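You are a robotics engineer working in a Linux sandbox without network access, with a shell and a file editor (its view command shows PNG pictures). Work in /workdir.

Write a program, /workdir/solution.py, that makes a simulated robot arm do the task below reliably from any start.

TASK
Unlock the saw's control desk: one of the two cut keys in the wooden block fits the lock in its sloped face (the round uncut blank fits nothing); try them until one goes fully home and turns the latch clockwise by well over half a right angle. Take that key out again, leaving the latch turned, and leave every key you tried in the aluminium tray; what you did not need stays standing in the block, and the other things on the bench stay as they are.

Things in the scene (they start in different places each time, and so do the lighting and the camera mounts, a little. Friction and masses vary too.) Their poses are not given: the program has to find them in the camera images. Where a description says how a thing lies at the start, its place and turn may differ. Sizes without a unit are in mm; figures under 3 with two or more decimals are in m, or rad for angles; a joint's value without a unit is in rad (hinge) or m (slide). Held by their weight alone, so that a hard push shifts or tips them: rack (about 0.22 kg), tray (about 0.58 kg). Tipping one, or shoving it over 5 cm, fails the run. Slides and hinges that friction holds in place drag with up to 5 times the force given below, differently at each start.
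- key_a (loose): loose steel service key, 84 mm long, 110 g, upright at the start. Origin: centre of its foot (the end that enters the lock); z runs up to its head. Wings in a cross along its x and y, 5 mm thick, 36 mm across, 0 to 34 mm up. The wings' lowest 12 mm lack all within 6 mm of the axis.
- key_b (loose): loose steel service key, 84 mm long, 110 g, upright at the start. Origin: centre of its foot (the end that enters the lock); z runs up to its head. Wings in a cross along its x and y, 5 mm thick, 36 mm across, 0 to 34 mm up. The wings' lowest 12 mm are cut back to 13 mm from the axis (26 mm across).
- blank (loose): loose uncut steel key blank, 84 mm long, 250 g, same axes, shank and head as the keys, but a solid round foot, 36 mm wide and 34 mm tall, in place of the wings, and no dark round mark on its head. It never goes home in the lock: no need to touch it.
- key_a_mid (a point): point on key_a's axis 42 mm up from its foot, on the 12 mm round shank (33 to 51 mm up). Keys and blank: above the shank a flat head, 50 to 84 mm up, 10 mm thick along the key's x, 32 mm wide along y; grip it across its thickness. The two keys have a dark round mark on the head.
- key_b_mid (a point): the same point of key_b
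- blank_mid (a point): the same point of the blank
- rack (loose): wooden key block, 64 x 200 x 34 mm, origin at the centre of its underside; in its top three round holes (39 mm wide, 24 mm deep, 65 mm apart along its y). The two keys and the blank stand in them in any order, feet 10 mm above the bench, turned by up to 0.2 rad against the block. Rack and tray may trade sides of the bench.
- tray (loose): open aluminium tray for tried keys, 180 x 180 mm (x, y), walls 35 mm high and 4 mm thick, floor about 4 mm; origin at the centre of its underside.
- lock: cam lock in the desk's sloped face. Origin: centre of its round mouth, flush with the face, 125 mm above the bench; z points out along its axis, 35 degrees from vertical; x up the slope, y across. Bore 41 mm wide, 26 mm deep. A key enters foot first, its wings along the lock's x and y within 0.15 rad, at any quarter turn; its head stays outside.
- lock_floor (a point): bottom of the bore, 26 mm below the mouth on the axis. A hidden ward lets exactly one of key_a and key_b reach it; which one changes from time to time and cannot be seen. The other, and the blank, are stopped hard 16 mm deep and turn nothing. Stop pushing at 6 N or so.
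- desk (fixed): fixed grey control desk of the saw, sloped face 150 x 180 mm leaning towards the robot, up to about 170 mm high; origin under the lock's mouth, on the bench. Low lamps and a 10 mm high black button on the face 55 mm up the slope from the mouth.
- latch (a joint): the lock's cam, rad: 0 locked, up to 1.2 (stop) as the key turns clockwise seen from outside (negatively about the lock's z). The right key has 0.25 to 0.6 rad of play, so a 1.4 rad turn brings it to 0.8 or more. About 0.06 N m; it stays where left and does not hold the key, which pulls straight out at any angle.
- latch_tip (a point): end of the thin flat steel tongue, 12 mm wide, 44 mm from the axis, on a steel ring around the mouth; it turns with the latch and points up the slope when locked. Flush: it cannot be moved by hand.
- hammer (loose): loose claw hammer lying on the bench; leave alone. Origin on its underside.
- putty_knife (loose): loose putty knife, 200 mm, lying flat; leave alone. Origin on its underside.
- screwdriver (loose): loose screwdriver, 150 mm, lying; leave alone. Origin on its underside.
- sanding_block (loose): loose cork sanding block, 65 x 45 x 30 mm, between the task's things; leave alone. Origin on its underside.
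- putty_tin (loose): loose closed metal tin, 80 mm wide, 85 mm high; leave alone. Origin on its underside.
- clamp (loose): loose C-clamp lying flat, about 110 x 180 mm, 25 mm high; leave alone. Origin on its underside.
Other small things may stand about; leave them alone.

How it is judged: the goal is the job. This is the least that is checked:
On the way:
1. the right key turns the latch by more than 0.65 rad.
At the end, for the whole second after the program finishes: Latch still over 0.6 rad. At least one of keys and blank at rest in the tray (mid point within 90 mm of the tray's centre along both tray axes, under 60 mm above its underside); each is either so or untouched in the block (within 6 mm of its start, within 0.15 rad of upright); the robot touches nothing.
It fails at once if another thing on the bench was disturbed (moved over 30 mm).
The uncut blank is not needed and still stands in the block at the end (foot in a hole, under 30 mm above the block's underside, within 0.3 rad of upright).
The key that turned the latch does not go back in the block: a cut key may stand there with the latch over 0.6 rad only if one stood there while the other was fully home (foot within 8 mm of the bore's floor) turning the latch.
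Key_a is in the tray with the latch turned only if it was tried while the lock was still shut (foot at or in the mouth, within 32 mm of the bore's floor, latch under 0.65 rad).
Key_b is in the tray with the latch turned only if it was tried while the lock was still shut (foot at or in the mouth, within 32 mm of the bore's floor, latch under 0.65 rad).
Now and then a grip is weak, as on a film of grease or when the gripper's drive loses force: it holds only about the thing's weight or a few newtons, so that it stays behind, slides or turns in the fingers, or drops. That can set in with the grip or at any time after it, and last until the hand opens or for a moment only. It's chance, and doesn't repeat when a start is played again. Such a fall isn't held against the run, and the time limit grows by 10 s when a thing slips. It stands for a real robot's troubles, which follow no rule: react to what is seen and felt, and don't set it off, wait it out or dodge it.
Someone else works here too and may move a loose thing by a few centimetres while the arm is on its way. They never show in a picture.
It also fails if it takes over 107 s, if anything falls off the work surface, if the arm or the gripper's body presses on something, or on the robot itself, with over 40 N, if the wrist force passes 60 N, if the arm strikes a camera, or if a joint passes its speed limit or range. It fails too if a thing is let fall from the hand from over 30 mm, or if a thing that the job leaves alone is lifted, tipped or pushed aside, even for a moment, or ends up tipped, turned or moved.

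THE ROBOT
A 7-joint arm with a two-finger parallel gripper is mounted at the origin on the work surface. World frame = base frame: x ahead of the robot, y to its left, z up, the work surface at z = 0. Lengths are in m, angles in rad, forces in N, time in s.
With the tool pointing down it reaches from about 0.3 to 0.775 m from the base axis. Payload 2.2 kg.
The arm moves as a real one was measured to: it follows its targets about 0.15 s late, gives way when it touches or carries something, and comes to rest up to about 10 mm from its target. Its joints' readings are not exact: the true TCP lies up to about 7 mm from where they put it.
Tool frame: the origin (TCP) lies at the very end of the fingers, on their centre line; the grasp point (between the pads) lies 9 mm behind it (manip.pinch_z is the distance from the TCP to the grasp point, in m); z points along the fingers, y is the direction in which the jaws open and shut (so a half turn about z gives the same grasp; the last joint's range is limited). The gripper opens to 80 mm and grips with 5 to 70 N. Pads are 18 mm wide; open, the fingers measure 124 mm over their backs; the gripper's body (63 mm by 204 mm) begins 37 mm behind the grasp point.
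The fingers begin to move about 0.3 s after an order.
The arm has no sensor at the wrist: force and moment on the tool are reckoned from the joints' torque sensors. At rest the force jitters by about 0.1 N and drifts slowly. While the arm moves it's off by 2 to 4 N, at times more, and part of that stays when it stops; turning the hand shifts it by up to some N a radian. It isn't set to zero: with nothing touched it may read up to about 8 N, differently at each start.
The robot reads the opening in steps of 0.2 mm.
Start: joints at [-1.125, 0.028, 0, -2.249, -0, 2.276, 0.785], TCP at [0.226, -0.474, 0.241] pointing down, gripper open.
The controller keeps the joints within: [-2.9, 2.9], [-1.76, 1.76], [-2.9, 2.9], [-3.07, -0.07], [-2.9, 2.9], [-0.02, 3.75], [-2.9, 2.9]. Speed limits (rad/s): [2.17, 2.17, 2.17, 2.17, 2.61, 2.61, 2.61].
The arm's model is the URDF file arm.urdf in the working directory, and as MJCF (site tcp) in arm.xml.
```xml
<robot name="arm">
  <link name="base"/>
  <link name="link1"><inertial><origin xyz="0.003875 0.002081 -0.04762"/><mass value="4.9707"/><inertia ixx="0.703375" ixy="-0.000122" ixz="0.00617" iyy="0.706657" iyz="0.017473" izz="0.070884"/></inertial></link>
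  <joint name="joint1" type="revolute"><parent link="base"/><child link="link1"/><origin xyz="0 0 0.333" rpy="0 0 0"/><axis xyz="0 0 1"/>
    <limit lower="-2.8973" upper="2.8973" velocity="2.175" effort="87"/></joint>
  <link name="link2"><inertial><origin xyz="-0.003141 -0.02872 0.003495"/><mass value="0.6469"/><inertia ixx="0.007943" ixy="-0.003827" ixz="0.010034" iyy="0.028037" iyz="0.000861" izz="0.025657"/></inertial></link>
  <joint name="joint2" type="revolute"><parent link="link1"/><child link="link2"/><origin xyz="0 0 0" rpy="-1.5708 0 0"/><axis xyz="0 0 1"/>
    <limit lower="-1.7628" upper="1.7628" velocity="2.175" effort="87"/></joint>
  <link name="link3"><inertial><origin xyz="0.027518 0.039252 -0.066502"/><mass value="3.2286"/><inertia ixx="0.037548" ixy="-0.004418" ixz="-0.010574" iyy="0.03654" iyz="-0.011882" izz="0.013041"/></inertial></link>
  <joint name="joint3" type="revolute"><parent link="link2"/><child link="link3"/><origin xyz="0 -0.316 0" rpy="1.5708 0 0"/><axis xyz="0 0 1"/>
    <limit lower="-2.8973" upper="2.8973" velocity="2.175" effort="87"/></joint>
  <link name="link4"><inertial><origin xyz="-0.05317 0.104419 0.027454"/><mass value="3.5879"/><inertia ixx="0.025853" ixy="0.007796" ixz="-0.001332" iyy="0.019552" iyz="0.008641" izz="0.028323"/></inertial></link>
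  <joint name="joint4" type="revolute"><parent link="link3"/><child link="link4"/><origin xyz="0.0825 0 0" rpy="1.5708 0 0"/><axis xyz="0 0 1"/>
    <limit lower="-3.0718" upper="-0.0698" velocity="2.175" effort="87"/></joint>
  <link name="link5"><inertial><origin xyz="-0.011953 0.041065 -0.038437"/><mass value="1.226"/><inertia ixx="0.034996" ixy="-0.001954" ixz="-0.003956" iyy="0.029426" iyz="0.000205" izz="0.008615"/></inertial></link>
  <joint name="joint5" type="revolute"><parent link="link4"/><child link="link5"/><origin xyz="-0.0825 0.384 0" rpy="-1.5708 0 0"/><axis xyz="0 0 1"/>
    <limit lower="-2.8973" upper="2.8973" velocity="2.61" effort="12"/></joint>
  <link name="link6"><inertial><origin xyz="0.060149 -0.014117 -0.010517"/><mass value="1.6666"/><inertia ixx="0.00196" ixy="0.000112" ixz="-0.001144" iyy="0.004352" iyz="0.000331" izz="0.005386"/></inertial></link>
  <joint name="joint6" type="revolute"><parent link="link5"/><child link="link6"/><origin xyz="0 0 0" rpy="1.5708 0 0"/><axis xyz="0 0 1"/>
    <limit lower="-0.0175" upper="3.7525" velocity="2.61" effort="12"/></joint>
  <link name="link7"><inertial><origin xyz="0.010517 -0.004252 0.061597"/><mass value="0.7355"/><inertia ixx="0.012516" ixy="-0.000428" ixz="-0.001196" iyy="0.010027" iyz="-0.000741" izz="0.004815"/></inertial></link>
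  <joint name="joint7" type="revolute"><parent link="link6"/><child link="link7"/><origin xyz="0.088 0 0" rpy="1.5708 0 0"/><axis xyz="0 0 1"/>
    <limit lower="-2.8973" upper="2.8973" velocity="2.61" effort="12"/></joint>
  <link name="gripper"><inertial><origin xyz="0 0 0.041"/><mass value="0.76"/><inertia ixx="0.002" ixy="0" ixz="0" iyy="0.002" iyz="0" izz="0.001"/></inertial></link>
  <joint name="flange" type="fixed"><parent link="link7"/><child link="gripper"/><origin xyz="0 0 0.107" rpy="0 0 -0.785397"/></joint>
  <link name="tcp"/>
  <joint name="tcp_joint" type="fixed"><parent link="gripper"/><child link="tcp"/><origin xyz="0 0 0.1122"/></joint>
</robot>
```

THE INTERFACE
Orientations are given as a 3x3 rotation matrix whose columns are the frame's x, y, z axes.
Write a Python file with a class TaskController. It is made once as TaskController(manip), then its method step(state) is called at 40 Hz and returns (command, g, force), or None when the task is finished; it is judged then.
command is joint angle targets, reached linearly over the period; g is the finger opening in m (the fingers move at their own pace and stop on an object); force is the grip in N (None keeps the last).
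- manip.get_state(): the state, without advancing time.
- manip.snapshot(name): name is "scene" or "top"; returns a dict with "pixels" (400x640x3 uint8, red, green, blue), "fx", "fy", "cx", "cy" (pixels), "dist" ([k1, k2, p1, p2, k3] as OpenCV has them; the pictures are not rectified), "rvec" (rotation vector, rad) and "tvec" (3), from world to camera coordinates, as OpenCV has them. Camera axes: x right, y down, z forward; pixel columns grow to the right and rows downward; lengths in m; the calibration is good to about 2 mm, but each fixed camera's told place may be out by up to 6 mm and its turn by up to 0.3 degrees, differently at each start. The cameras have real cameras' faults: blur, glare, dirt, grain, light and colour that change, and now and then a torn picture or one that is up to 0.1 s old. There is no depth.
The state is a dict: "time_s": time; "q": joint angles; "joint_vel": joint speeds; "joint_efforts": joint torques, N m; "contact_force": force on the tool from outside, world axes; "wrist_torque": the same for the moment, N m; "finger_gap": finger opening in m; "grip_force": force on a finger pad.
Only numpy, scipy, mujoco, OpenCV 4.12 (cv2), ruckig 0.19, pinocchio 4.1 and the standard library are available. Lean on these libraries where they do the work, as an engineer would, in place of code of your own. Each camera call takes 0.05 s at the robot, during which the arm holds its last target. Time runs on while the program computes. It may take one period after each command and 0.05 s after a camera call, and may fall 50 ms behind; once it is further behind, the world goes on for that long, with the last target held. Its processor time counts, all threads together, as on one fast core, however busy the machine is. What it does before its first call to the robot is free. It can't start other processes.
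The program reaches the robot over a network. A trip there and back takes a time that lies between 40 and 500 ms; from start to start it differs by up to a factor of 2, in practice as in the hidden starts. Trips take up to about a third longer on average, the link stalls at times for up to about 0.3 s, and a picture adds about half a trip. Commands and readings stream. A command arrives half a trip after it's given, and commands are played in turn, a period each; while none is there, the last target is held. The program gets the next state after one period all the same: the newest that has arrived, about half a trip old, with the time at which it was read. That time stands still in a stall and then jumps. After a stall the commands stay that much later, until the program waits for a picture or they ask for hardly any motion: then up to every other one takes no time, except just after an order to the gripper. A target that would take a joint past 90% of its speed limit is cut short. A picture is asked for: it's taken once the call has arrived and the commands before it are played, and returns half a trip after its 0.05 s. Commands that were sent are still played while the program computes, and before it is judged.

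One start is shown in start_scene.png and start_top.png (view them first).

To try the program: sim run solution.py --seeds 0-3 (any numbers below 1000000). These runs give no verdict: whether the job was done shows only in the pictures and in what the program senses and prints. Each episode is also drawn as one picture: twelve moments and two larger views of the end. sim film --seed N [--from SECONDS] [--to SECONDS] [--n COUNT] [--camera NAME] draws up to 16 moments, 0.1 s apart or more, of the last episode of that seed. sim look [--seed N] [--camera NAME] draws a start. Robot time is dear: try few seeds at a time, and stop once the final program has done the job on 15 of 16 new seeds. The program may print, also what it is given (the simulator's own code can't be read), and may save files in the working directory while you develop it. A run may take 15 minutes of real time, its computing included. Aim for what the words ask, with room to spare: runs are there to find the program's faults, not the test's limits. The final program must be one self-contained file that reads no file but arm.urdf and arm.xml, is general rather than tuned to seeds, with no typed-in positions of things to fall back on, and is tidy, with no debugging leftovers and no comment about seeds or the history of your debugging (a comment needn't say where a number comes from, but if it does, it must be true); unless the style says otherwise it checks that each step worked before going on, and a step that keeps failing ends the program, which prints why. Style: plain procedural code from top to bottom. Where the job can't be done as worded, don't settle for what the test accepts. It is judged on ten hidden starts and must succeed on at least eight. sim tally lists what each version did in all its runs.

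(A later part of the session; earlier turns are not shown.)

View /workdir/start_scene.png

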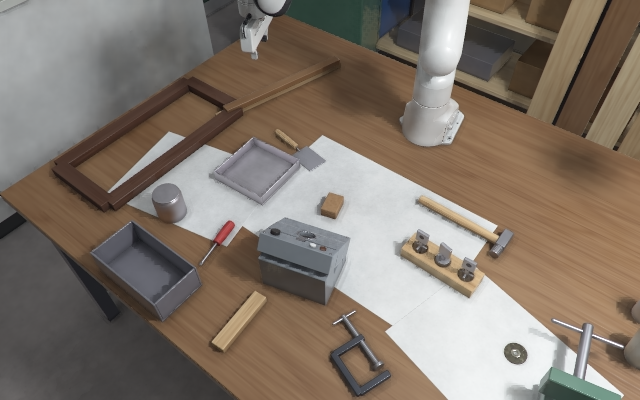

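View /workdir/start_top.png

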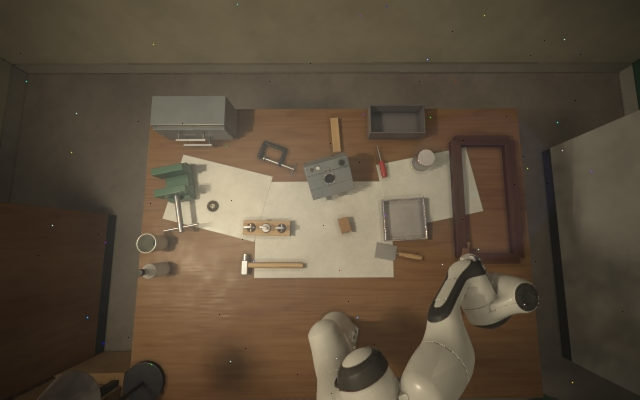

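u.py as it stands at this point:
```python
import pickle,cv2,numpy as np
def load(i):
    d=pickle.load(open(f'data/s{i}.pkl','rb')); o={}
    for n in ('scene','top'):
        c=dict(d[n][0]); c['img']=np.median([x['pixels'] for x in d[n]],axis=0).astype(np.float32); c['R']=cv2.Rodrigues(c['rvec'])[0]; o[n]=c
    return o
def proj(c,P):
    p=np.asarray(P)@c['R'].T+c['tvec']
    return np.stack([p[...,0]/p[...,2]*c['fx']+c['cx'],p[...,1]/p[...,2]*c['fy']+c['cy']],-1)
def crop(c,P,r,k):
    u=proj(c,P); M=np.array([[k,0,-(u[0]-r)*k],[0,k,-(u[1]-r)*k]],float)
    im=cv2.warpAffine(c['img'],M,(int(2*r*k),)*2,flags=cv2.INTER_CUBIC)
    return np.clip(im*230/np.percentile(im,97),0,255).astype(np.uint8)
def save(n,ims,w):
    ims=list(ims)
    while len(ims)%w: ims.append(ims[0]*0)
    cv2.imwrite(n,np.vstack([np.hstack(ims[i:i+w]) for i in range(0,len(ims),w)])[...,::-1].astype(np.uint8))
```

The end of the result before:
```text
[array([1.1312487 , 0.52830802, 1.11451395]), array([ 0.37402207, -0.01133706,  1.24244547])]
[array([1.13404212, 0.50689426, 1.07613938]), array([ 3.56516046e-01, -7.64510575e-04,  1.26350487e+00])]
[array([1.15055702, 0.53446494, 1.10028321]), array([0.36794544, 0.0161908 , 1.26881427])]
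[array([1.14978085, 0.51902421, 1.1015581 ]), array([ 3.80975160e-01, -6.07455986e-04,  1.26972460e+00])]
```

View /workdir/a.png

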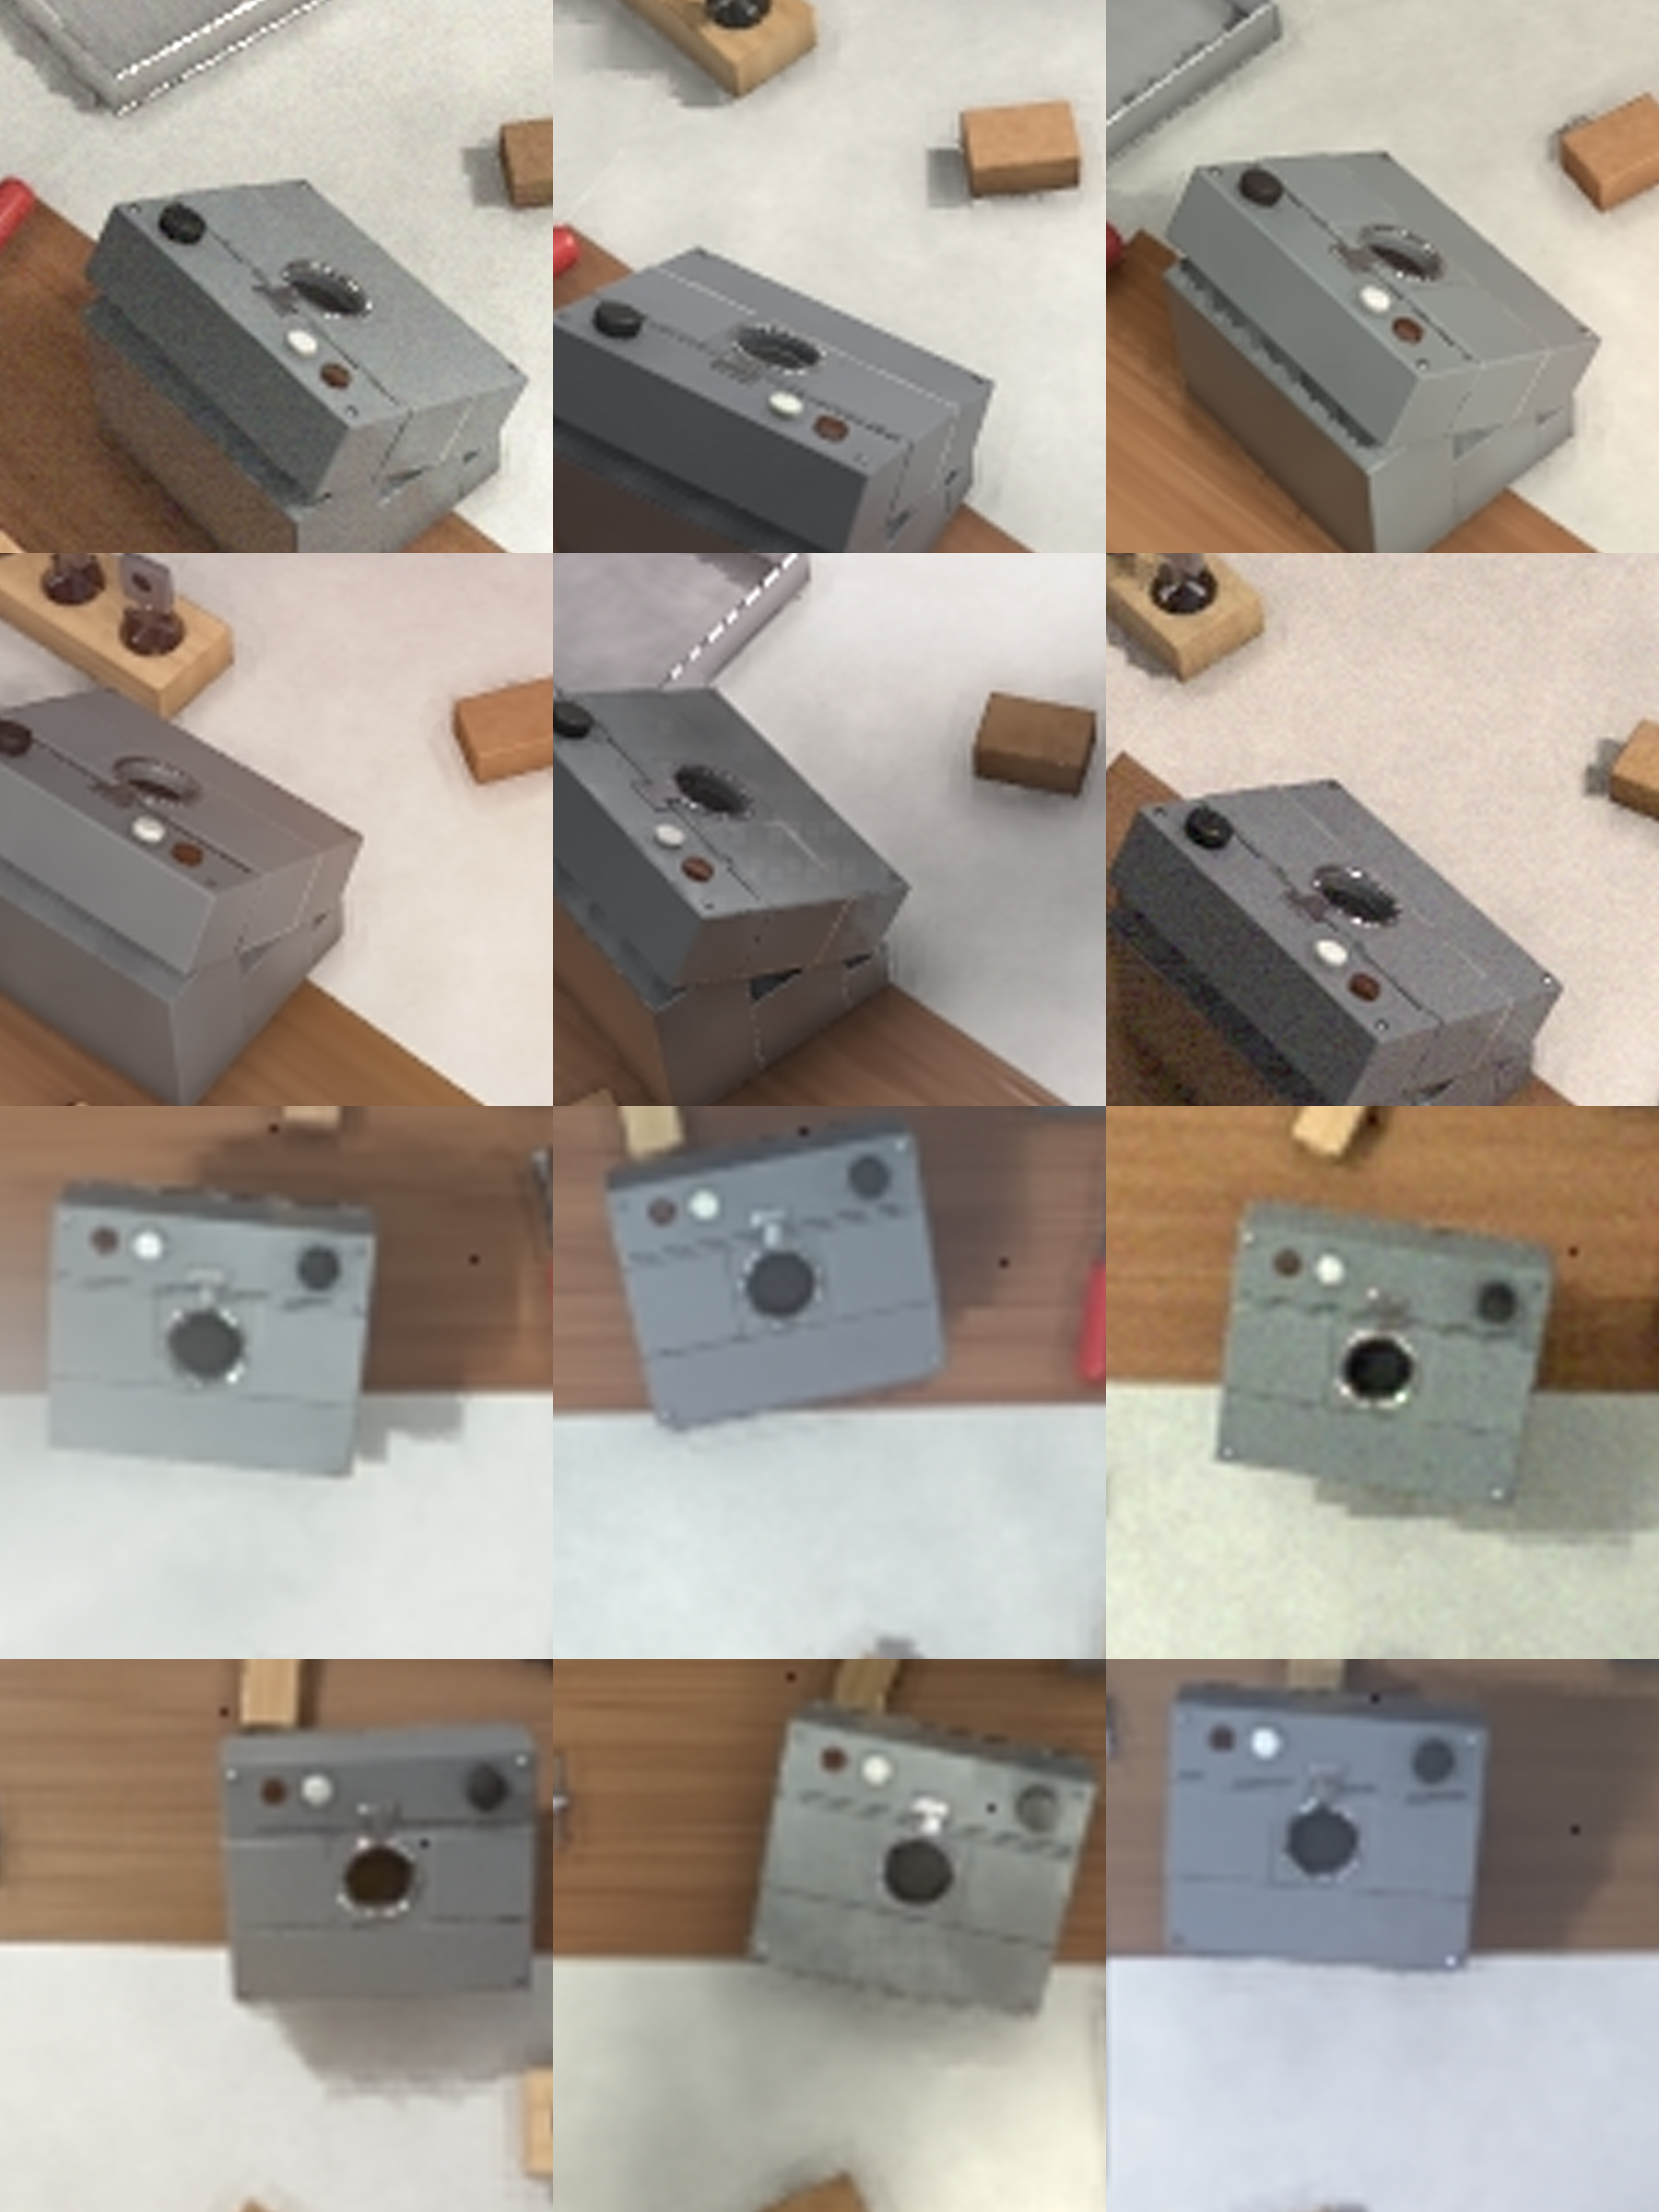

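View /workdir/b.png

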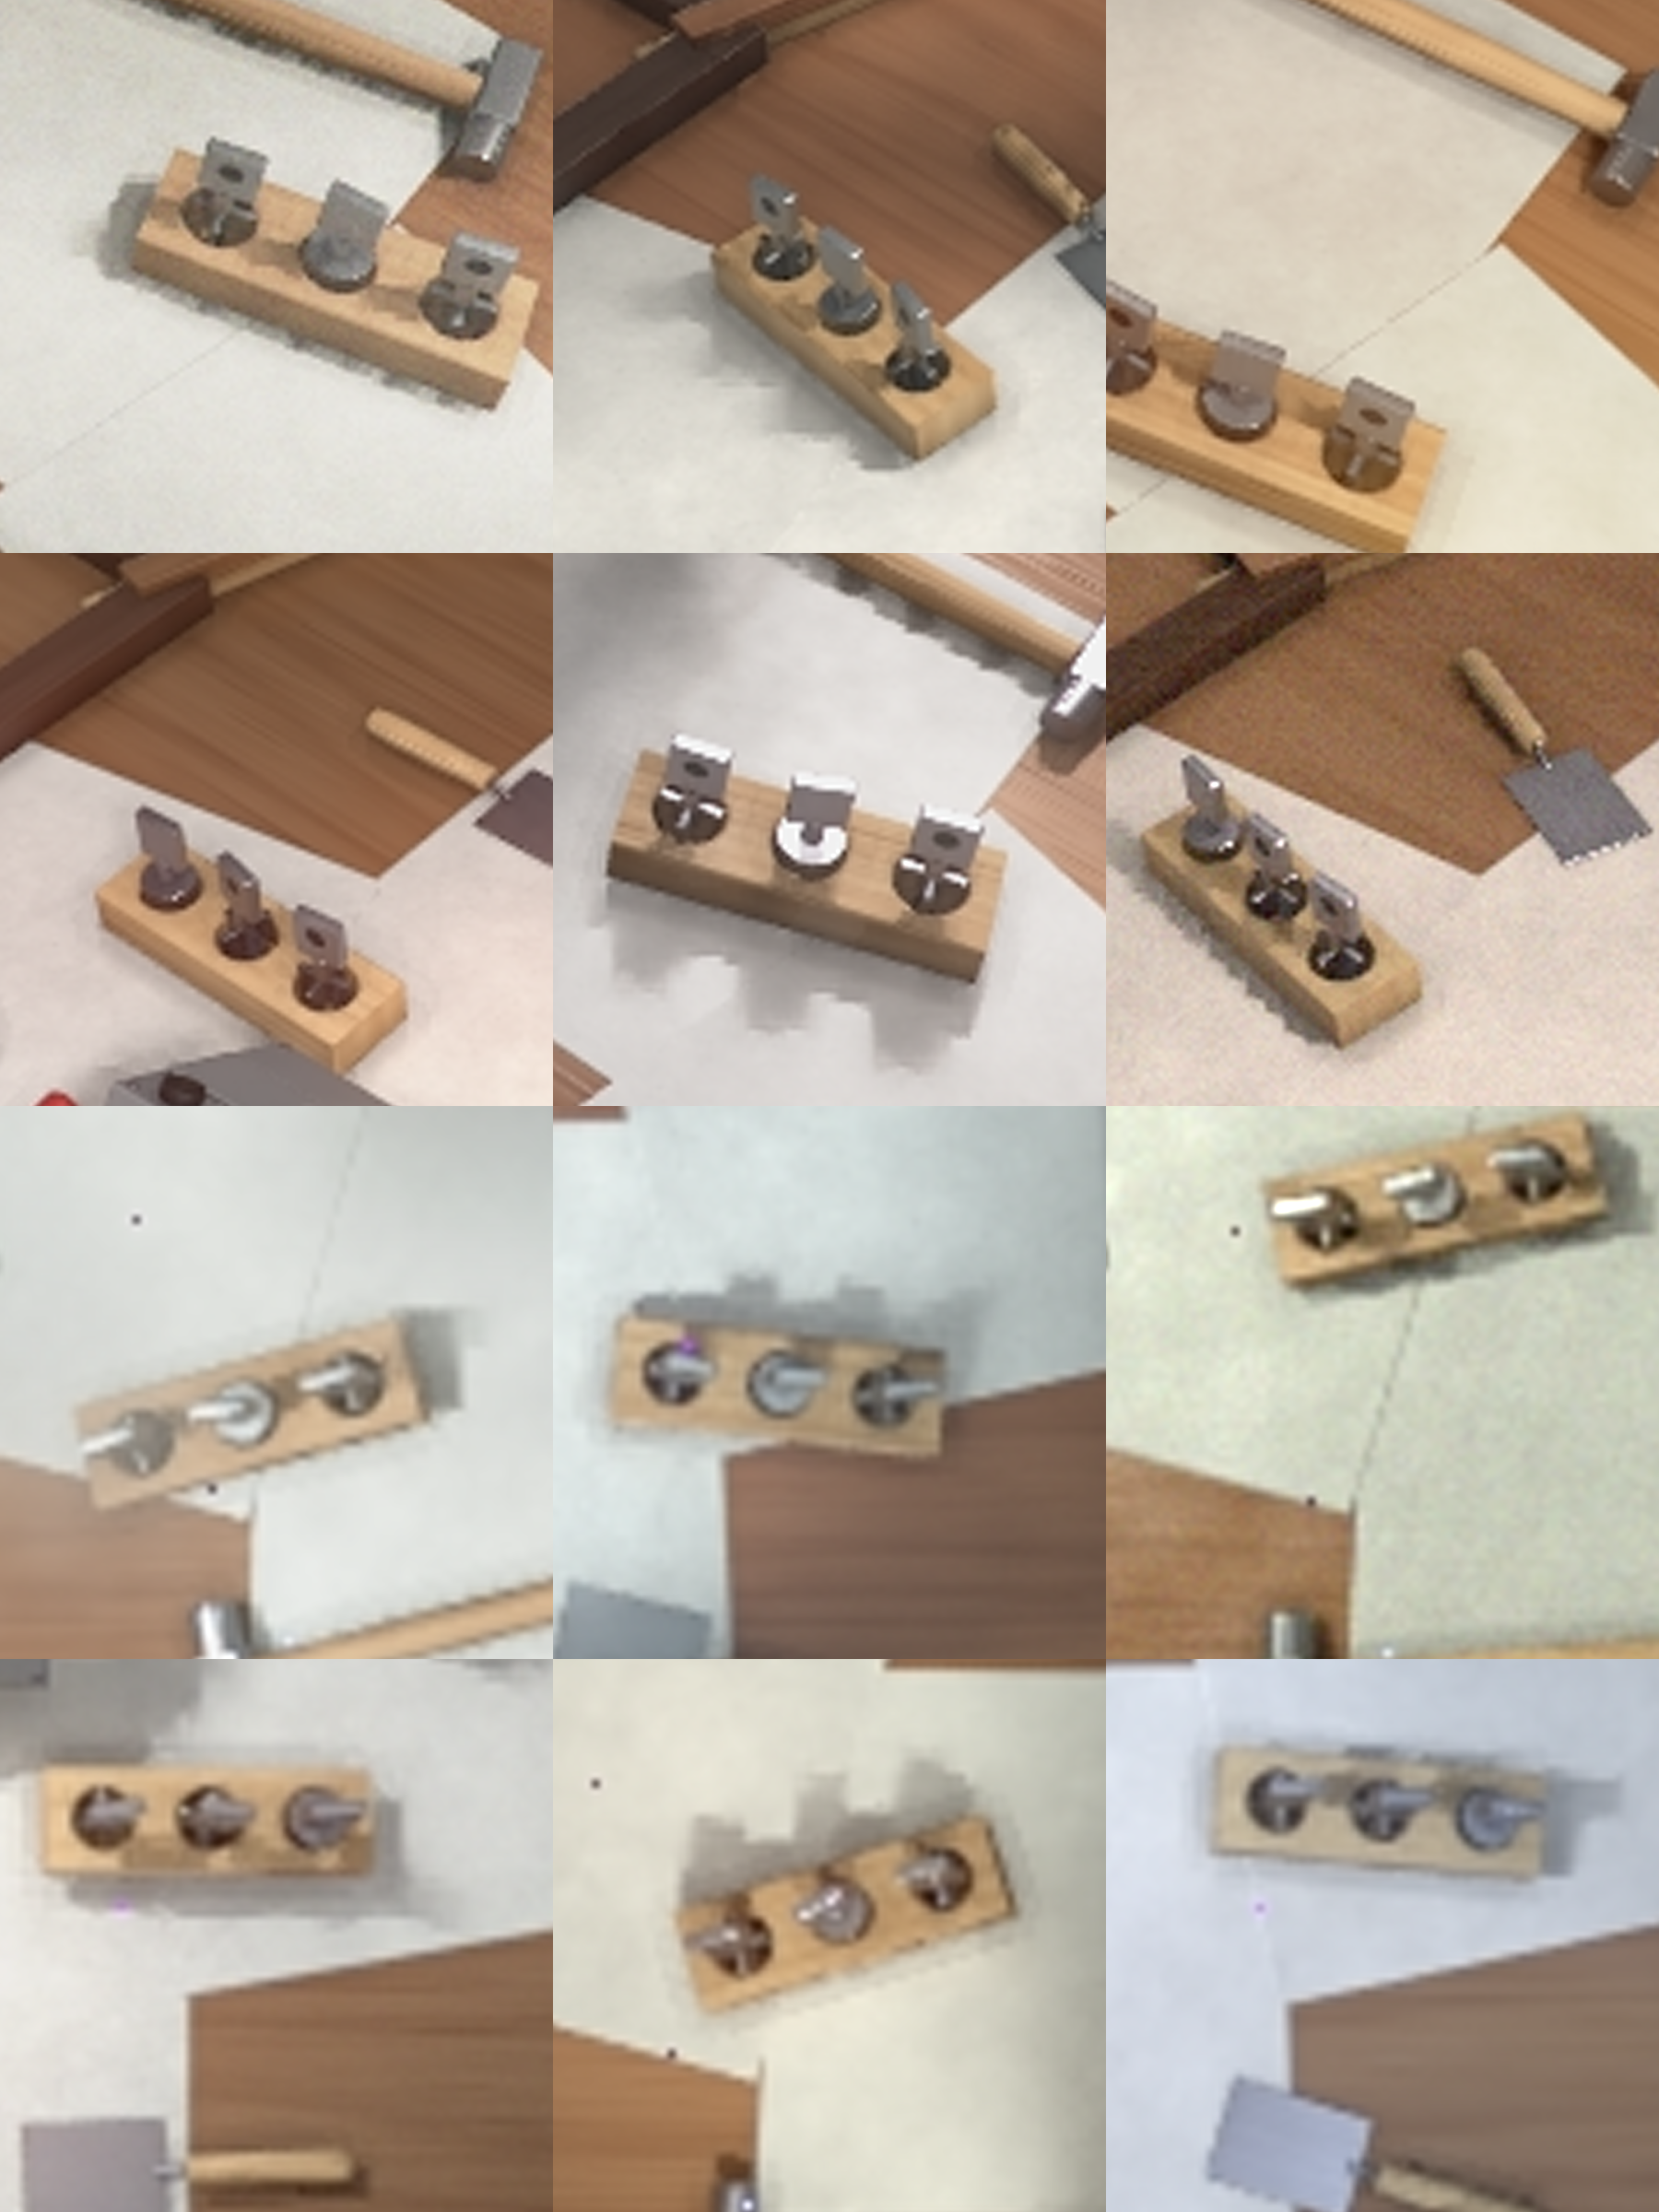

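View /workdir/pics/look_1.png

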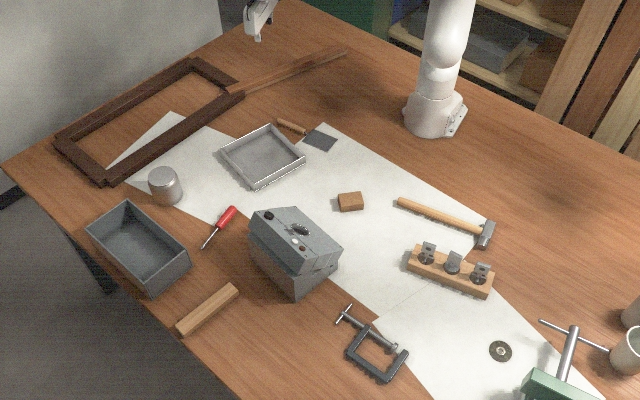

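```bash
cd /workdir; cat > p1.py <<'E'
from u import *
from scipy.optimize import minimize
import time
def rz(a): c,s=np.cos(a),np.sin(a); return np.array([[c,-s,0],[s,c,0],[0,0,1]])
def ry(a): c,s=np.cos(a),np.sin(a); return np.array([[c,0,s],[0,1,0],[-s,0,c]])
SL=ry(-np.radians(35))
def line(a,b,step=.005):
    a,b=np.array(a,float),np.array(b,float); L=np.linalg.norm(b-a); n=max(2,int(L/step))
    t=(np.arange(n)+.5)/n
    return np.c_[a+t[:,None]*(b-a),np.tile((b-a)/L,(n,1))]
def rect(w,l,z):
    p=[(w/2,l/2,z),(-w/2,l/2,z),(-w/2,-l/2,z),(w/2,-l/2,z)]
    return np.vstack([line(p[i-1],p[i]) for i in range(4)])
def circ(x,y,z,r,n=24):
    a=np.arange(n)*2*np.pi/n
    return np.c_[x+r*np.cos(a),y+r*np.sin(a),z+0*a,-np.sin(a),np.cos(a),0*a]
def tf(E,R,p): return np.c_[E[:,:3]@R.T+p,E[:,3:]@R.T]
RACK=np.vstack([rect(.064,.2,.034)]+[circ(0,y,.034,.0195) for y in (-.065,0,.065)])
TRAY=rect(.176,.176,.035)
DESK=tf(np.vstack([rect(.15,.18,0),circ(0,0,0,.0205,48)]),SL,[0,0,.125])
def prep(c):
    L=np.log(cv2.GaussianBlur(c['img'],(0,0),.7)+12)
    gx=cv2.Scharr(L,-1,1,0)/32; gy=cv2.Scharr(L,-1,0,1)/32
    a=(gx*gx-gy*gy).mean(2); b=(2*gx*gy).mean(2); m=np.hypot(a,b)
    c['o']=np.dstack([a,b])/(m+.03**2)[...,None]
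    c['g']=np.dstack([a,b])/np.sqrt(m+1e-5)[...,None]
def score(c,E,poses,key):
    poses=np.atleast_2d(poses); cs,sn=np.cos(poses[:,2:3]),np.sin(poses[:,2:3])
    def w(P): return np.stack([cs*P[:,0]-sn*P[:,1]+poses[:,:1],sn*P[:,0]+cs*P[:,1]+poses[:,1:2],P[:,2]+0*cs],-1)
    u=proj(c,w(E[:,:3])); t=proj(c,w(E[:,:3]+.001*E[:,3:]))-u; t/=np.linalg.norm(t,axis=-1,keepdims=True)
    f=cv2.remap(c[key],u.astype(np.float32),None,cv2.INTER_CUBIC)
    return (f[...,0]*(t[...,1]**2-t[...,0]**2)-2*f[...,1]*t[...,0]*t[...,1]).mean(1)
def search(c,E,yaws):
    # rectify on mean height
    z=E[:,2].mean(); s=.004; xs=np.arange(.15,.9,s); ys=np.arange(-.6,.6,s)
    G=np.stack(np.meshgrid(xs,ys,[z],indexing='ij'),-1)[:,:,0]
    r=dict(img=cv2.remap(c['img'],proj(c,G).astype(np.float32),None,cv2.INTER_LINEAR)); prep(r)
    best=(-1,)
    for a in yaws:
        e=tf(E,rz(a),0); K=np.zeros((71,71,2),np.float32); t=e[:,3:5]/np.linalg.norm(e[:,3:5],axis=1,keepdims=True)
        np.add.at(K,tuple(np.round(e[:,:2]/s+35).astype(int).T),np.c_[t[:,0]**2-t[:,1]**2,-2*t[:,0]*t[:,1]])
        K=cv2.GaussianBlur(K,(0,0),.7)
        m=cv2.matchTemplate(r['o'].astype(np.float32),K,cv2.TM_CCORR)/len(E); i,j=np.unravel_index(m.argmax(),m.shape)
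        if m[i,j]>best[0]: best=(m[i,j],np.array([xs[i+35],ys[j+35],a]))
    return best
def refine(c,E,p,span):
    g=np.stack(np.meshgrid(*[np.linspace(-1,1,7)]*3),-1).reshape(-1,3)*[1,1,7]
    while span>.0004:
        P=p+g*span; s=score(c,E,P,'o')+score(c,E,P,'g')*5; p=P[s.argmax()]; span/=2.5
    return p,score(c,E,p,'o')[0]
if __name__=='__main__':
  ims=[];res=[]
  for i in range(16):
    s=load(i); t0=time.time(); r={}
    for c in s.values(): prep(c)
    for n,E in (('rack',RACK),('tray',TRAY),('desk',DESK)):
        sc,p=search(s['top'],E,np.arange(-.6,.61,.06))
        pt,st=refine(s['top'],E,p,.009); ps,ss=refine(s['scene'],E,pt,.012); r[n]=pt,ps
        print(i,n,round(sc,2),pt.round(3),round(st,2),'d',((ps-pt)*1000).round(1),round(ss,2))
    print(time.time()-t0); res.append(r)
    for k,c in enumerate([s['top'],s['scene']]):
      p=r['desk'][k]; g=np.stack(np.meshgrid(np.linspace(.1,-.1,401),np.linspace(.1,-.1,401),[0],indexing='ij'),-1)[:,:,0]
      im=cv2.remap(c['img'],proj(c,(g@SL.T+[0,0,.125])@rz(p[2]).T+[p[0],p[1],0]).astype(np.float32),None,cv2.INTER_CUBIC)
      ims.append(im*120/np.median(im))
  pickle.dump(res,open('data/res.pkl','wb'))
  save('a.png',[np.clip(x,0,255) for x in [np.mean(ims[0::2],0),np.mean(ims[1::2],0)]+ims[:10]],4)
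E
python p1.py
```

View /workdir/a.png

```text
0 rack 0.49 [0.431 0.349 0.259] 0.6 d [-14.8  -1.3  13.9] 0.67
0 tray 0.64 [ 0.463 -0.299 -0.177] 0.75 d [ 9.4 14.  -4.7] 0.67
0 desk 0.44 [ 0.637  0.041 -0.113] 0.84 d [-13.2  -1.6   2.7] 0.86
0.3693265914916992
1 rack 0.53 [ 0.449 -0.269 -0.127] 0.65 d [11.6 -5.  -1.8] 0.53
1 tray 0.72 [0.473 0.279 0.096] 0.83 d [-8.4 16.8 15.7] 0.84
1 desk 0.51 [0.673 0.027 0.198] 0.88 d [  9.6  -4.4 -15.7] 0.81
0.36228275299072266
2 rack 0.5 [0.566 0.308 0.246] 0.63 d [-5.6  5.6  2.7] 0.75
2 tray 0.61 [ 0.551 -0.338 -0.052] 0.74 d [ 13.9  12.4 -18.6] 0.56
2 desk 0.46 [ 0.623  0.004 -0.132] 0.71 d [-6.4  9.6 -6.7] 0.66
0.3628499507904053
3 rack 0.52 [ 0.521 -0.258 -0.   ] 0.66 d [ 3.   4.3 21.3] 0.72
3 tray 0.7 [ 0.535  0.323 -0.204] 0.86 d [ 2.  -3.   9.4] 0.69
3 desk 0.49 [ 0.649 -0.059  0.075] 0.71 d [0.3 5.  0. ] 0.67
0.3612687587738037
4 rack 0.5 [0.464 0.294 0.329] 0.6 d [-1.3  2.   1.3] 0.63
4 tray 0.65 [ 0.525 -0.273  0.069] 0.78 d [-0.7  5.  39.6] 0.57
4 desk 0.47 [ 0.653 -0.051 -0.207] 0.8 d [ 1.2 -0.3  7.6] 0.9
0.36929988861083984
5 rack 0.5 [ 0.529 -0.304 -0.096] 0.58 d [ 2.4 -6.   3.6] 0.73
5 tray 0.69 [0.566 0.287 0.027] 0.79 d [-0.3 -2.4 -2.7] 0.89
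5 desk 0.48 [ 0.67   0.035 -0.085] 0.9 d [ 3.  -1.6  1.8] 0.8
0.36382007598876953
6 rack 0.53 [ 0.529  0.342 -0.15 ] 0.62 d [ 8.4  2.4 23.1] 0.63
6 tray 0.51 [ 0.456 -0.258  0.096] 0.58 d [ 12.7  11.7 -20.4] 0.58
6 desk 0.46 [ 0.642 -0.045 -0.107] 0.71 d [7.  2.  0.9] 0.86
0.3622303009033203
7 rack 0.58 [0.534 0.296 0.174] 0.67 d [-1.2  6.7 -9.4] 0.65
7 tray 0.66 [ 0.478 -0.267 -0.106] 0.74 d [-3.7 16.5 -4.7] 0.75
7 desk 0.48 [ 0.624 -0.026 -0.083] 0.75 d [-3.4  5.2 -1.8] 0.6
0.3704547882080078
8 rack 0.57 [ 0.487  0.315 -0.093] 0.68 d [  7.    1.3 -25.8] 0.59
8 tray 0.63 [ 0.494 -0.323  0.171] 0.76 d [ 8.  10.8  3.1] 0.63
8 desk 0.51 [ 0.6   -0.     0.138] 0.85 d [ 5.   1.3 16.8] 0.84
0.37228870391845703
9 rack 0.45 [ 0.501  0.358 -0.04 ] 0.58 d [-9.6  4.3  0. ] 0.66
9 tray 0.65 [ 0.492 -0.309 -0.091] 0.78 d [  4.7  -1.  -20.4] 0.76
9 desk 0.45 [0.665 0.046 0.287] 0.88 d [-8.4  3.  -2.7] 0.81
0.3663675785064697
10 rack 0.53 [ 0.554  0.28  -0.235] 0.65 d [ 2.8  5.6 -9.4] 0.62
10 tray 0.61 [ 0.536 -0.328 -0.112] 0.71 d [ -4.4  -7.7 -11.2] 0.66
10 desk 0.55 [ 0.631 -0.024 -0.112] 0.89 d [ 2.8  7.2 -1.8] 0.89
0.3686075210571289
11 rack 0.28 [ 0.721 -0.071 -0.204] 0.35 d [ -9.4  -5.2 -97. ] 0.21
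11 tray 0.31 [0.296 0.251 0.004] 0.35 d [-19.5  13.9 -32.3] 0.21
11 desk 0.26 [ 0.649 -0.057 -0.213] 0.58 d [ 4.3 -3.   8.5] 0.91
0.368070125579834
12 rack 0.55 [ 0.523  0.331 -0.038] 0.65 d [ 7.  -0.3  0.9] 0.74
12 tray 0.66 [ 0.5   -0.236  0.056] 0.77 d [  3.7  -8.  -19.5] 0.54
12 desk 0.47 [ 0.57   0.018 -0.105] 0.62 d [ 4. -3. 15.] 0.68
0.3717203140258789
13 rack 0.45 [ 0.543  0.315 -0.087] 0.59 d [-4.3 -2.4  4.5] 0.8
13 tray 0.62 [ 0.449 -0.319 -0.102] 0.81 d [ -7.4   1.2 -11.2] 0.65
13 desk 0.49 [ 0.677  0.016 -0.099] 0.86 d [ -6.4  -1.6 -20.4] 0.82
0.36406540870666504
14 rack 0.55 [ 0.555 -0.305 -0.259] 0.67 d [5.  2.7 6.7] 0.6
14 tray 0.71 [0.567 0.294 0.028] 0.81 d [  5.9   7.6 -38.1] 0.77
14 desk 0.5 [ 0.669 -0.042 -0.006] 0.74 d [ 1.9  1.2 21.3] 0.71
0.36769771575927734
15 rack 0.53 [ 0.496  0.217 -0.145] 0.61 d [3.7 2.  9.4] 0.67
15 tray 0.73 [ 0.46  -0.324 -0.071] 0.84 d [0.6 2.4 0. ] 0.87
15 desk 0.48 [ 0.588  0.016 -0.091] 0.62 d [-0.4  1.6 17.7] 0.76
0.36870503425598145
```

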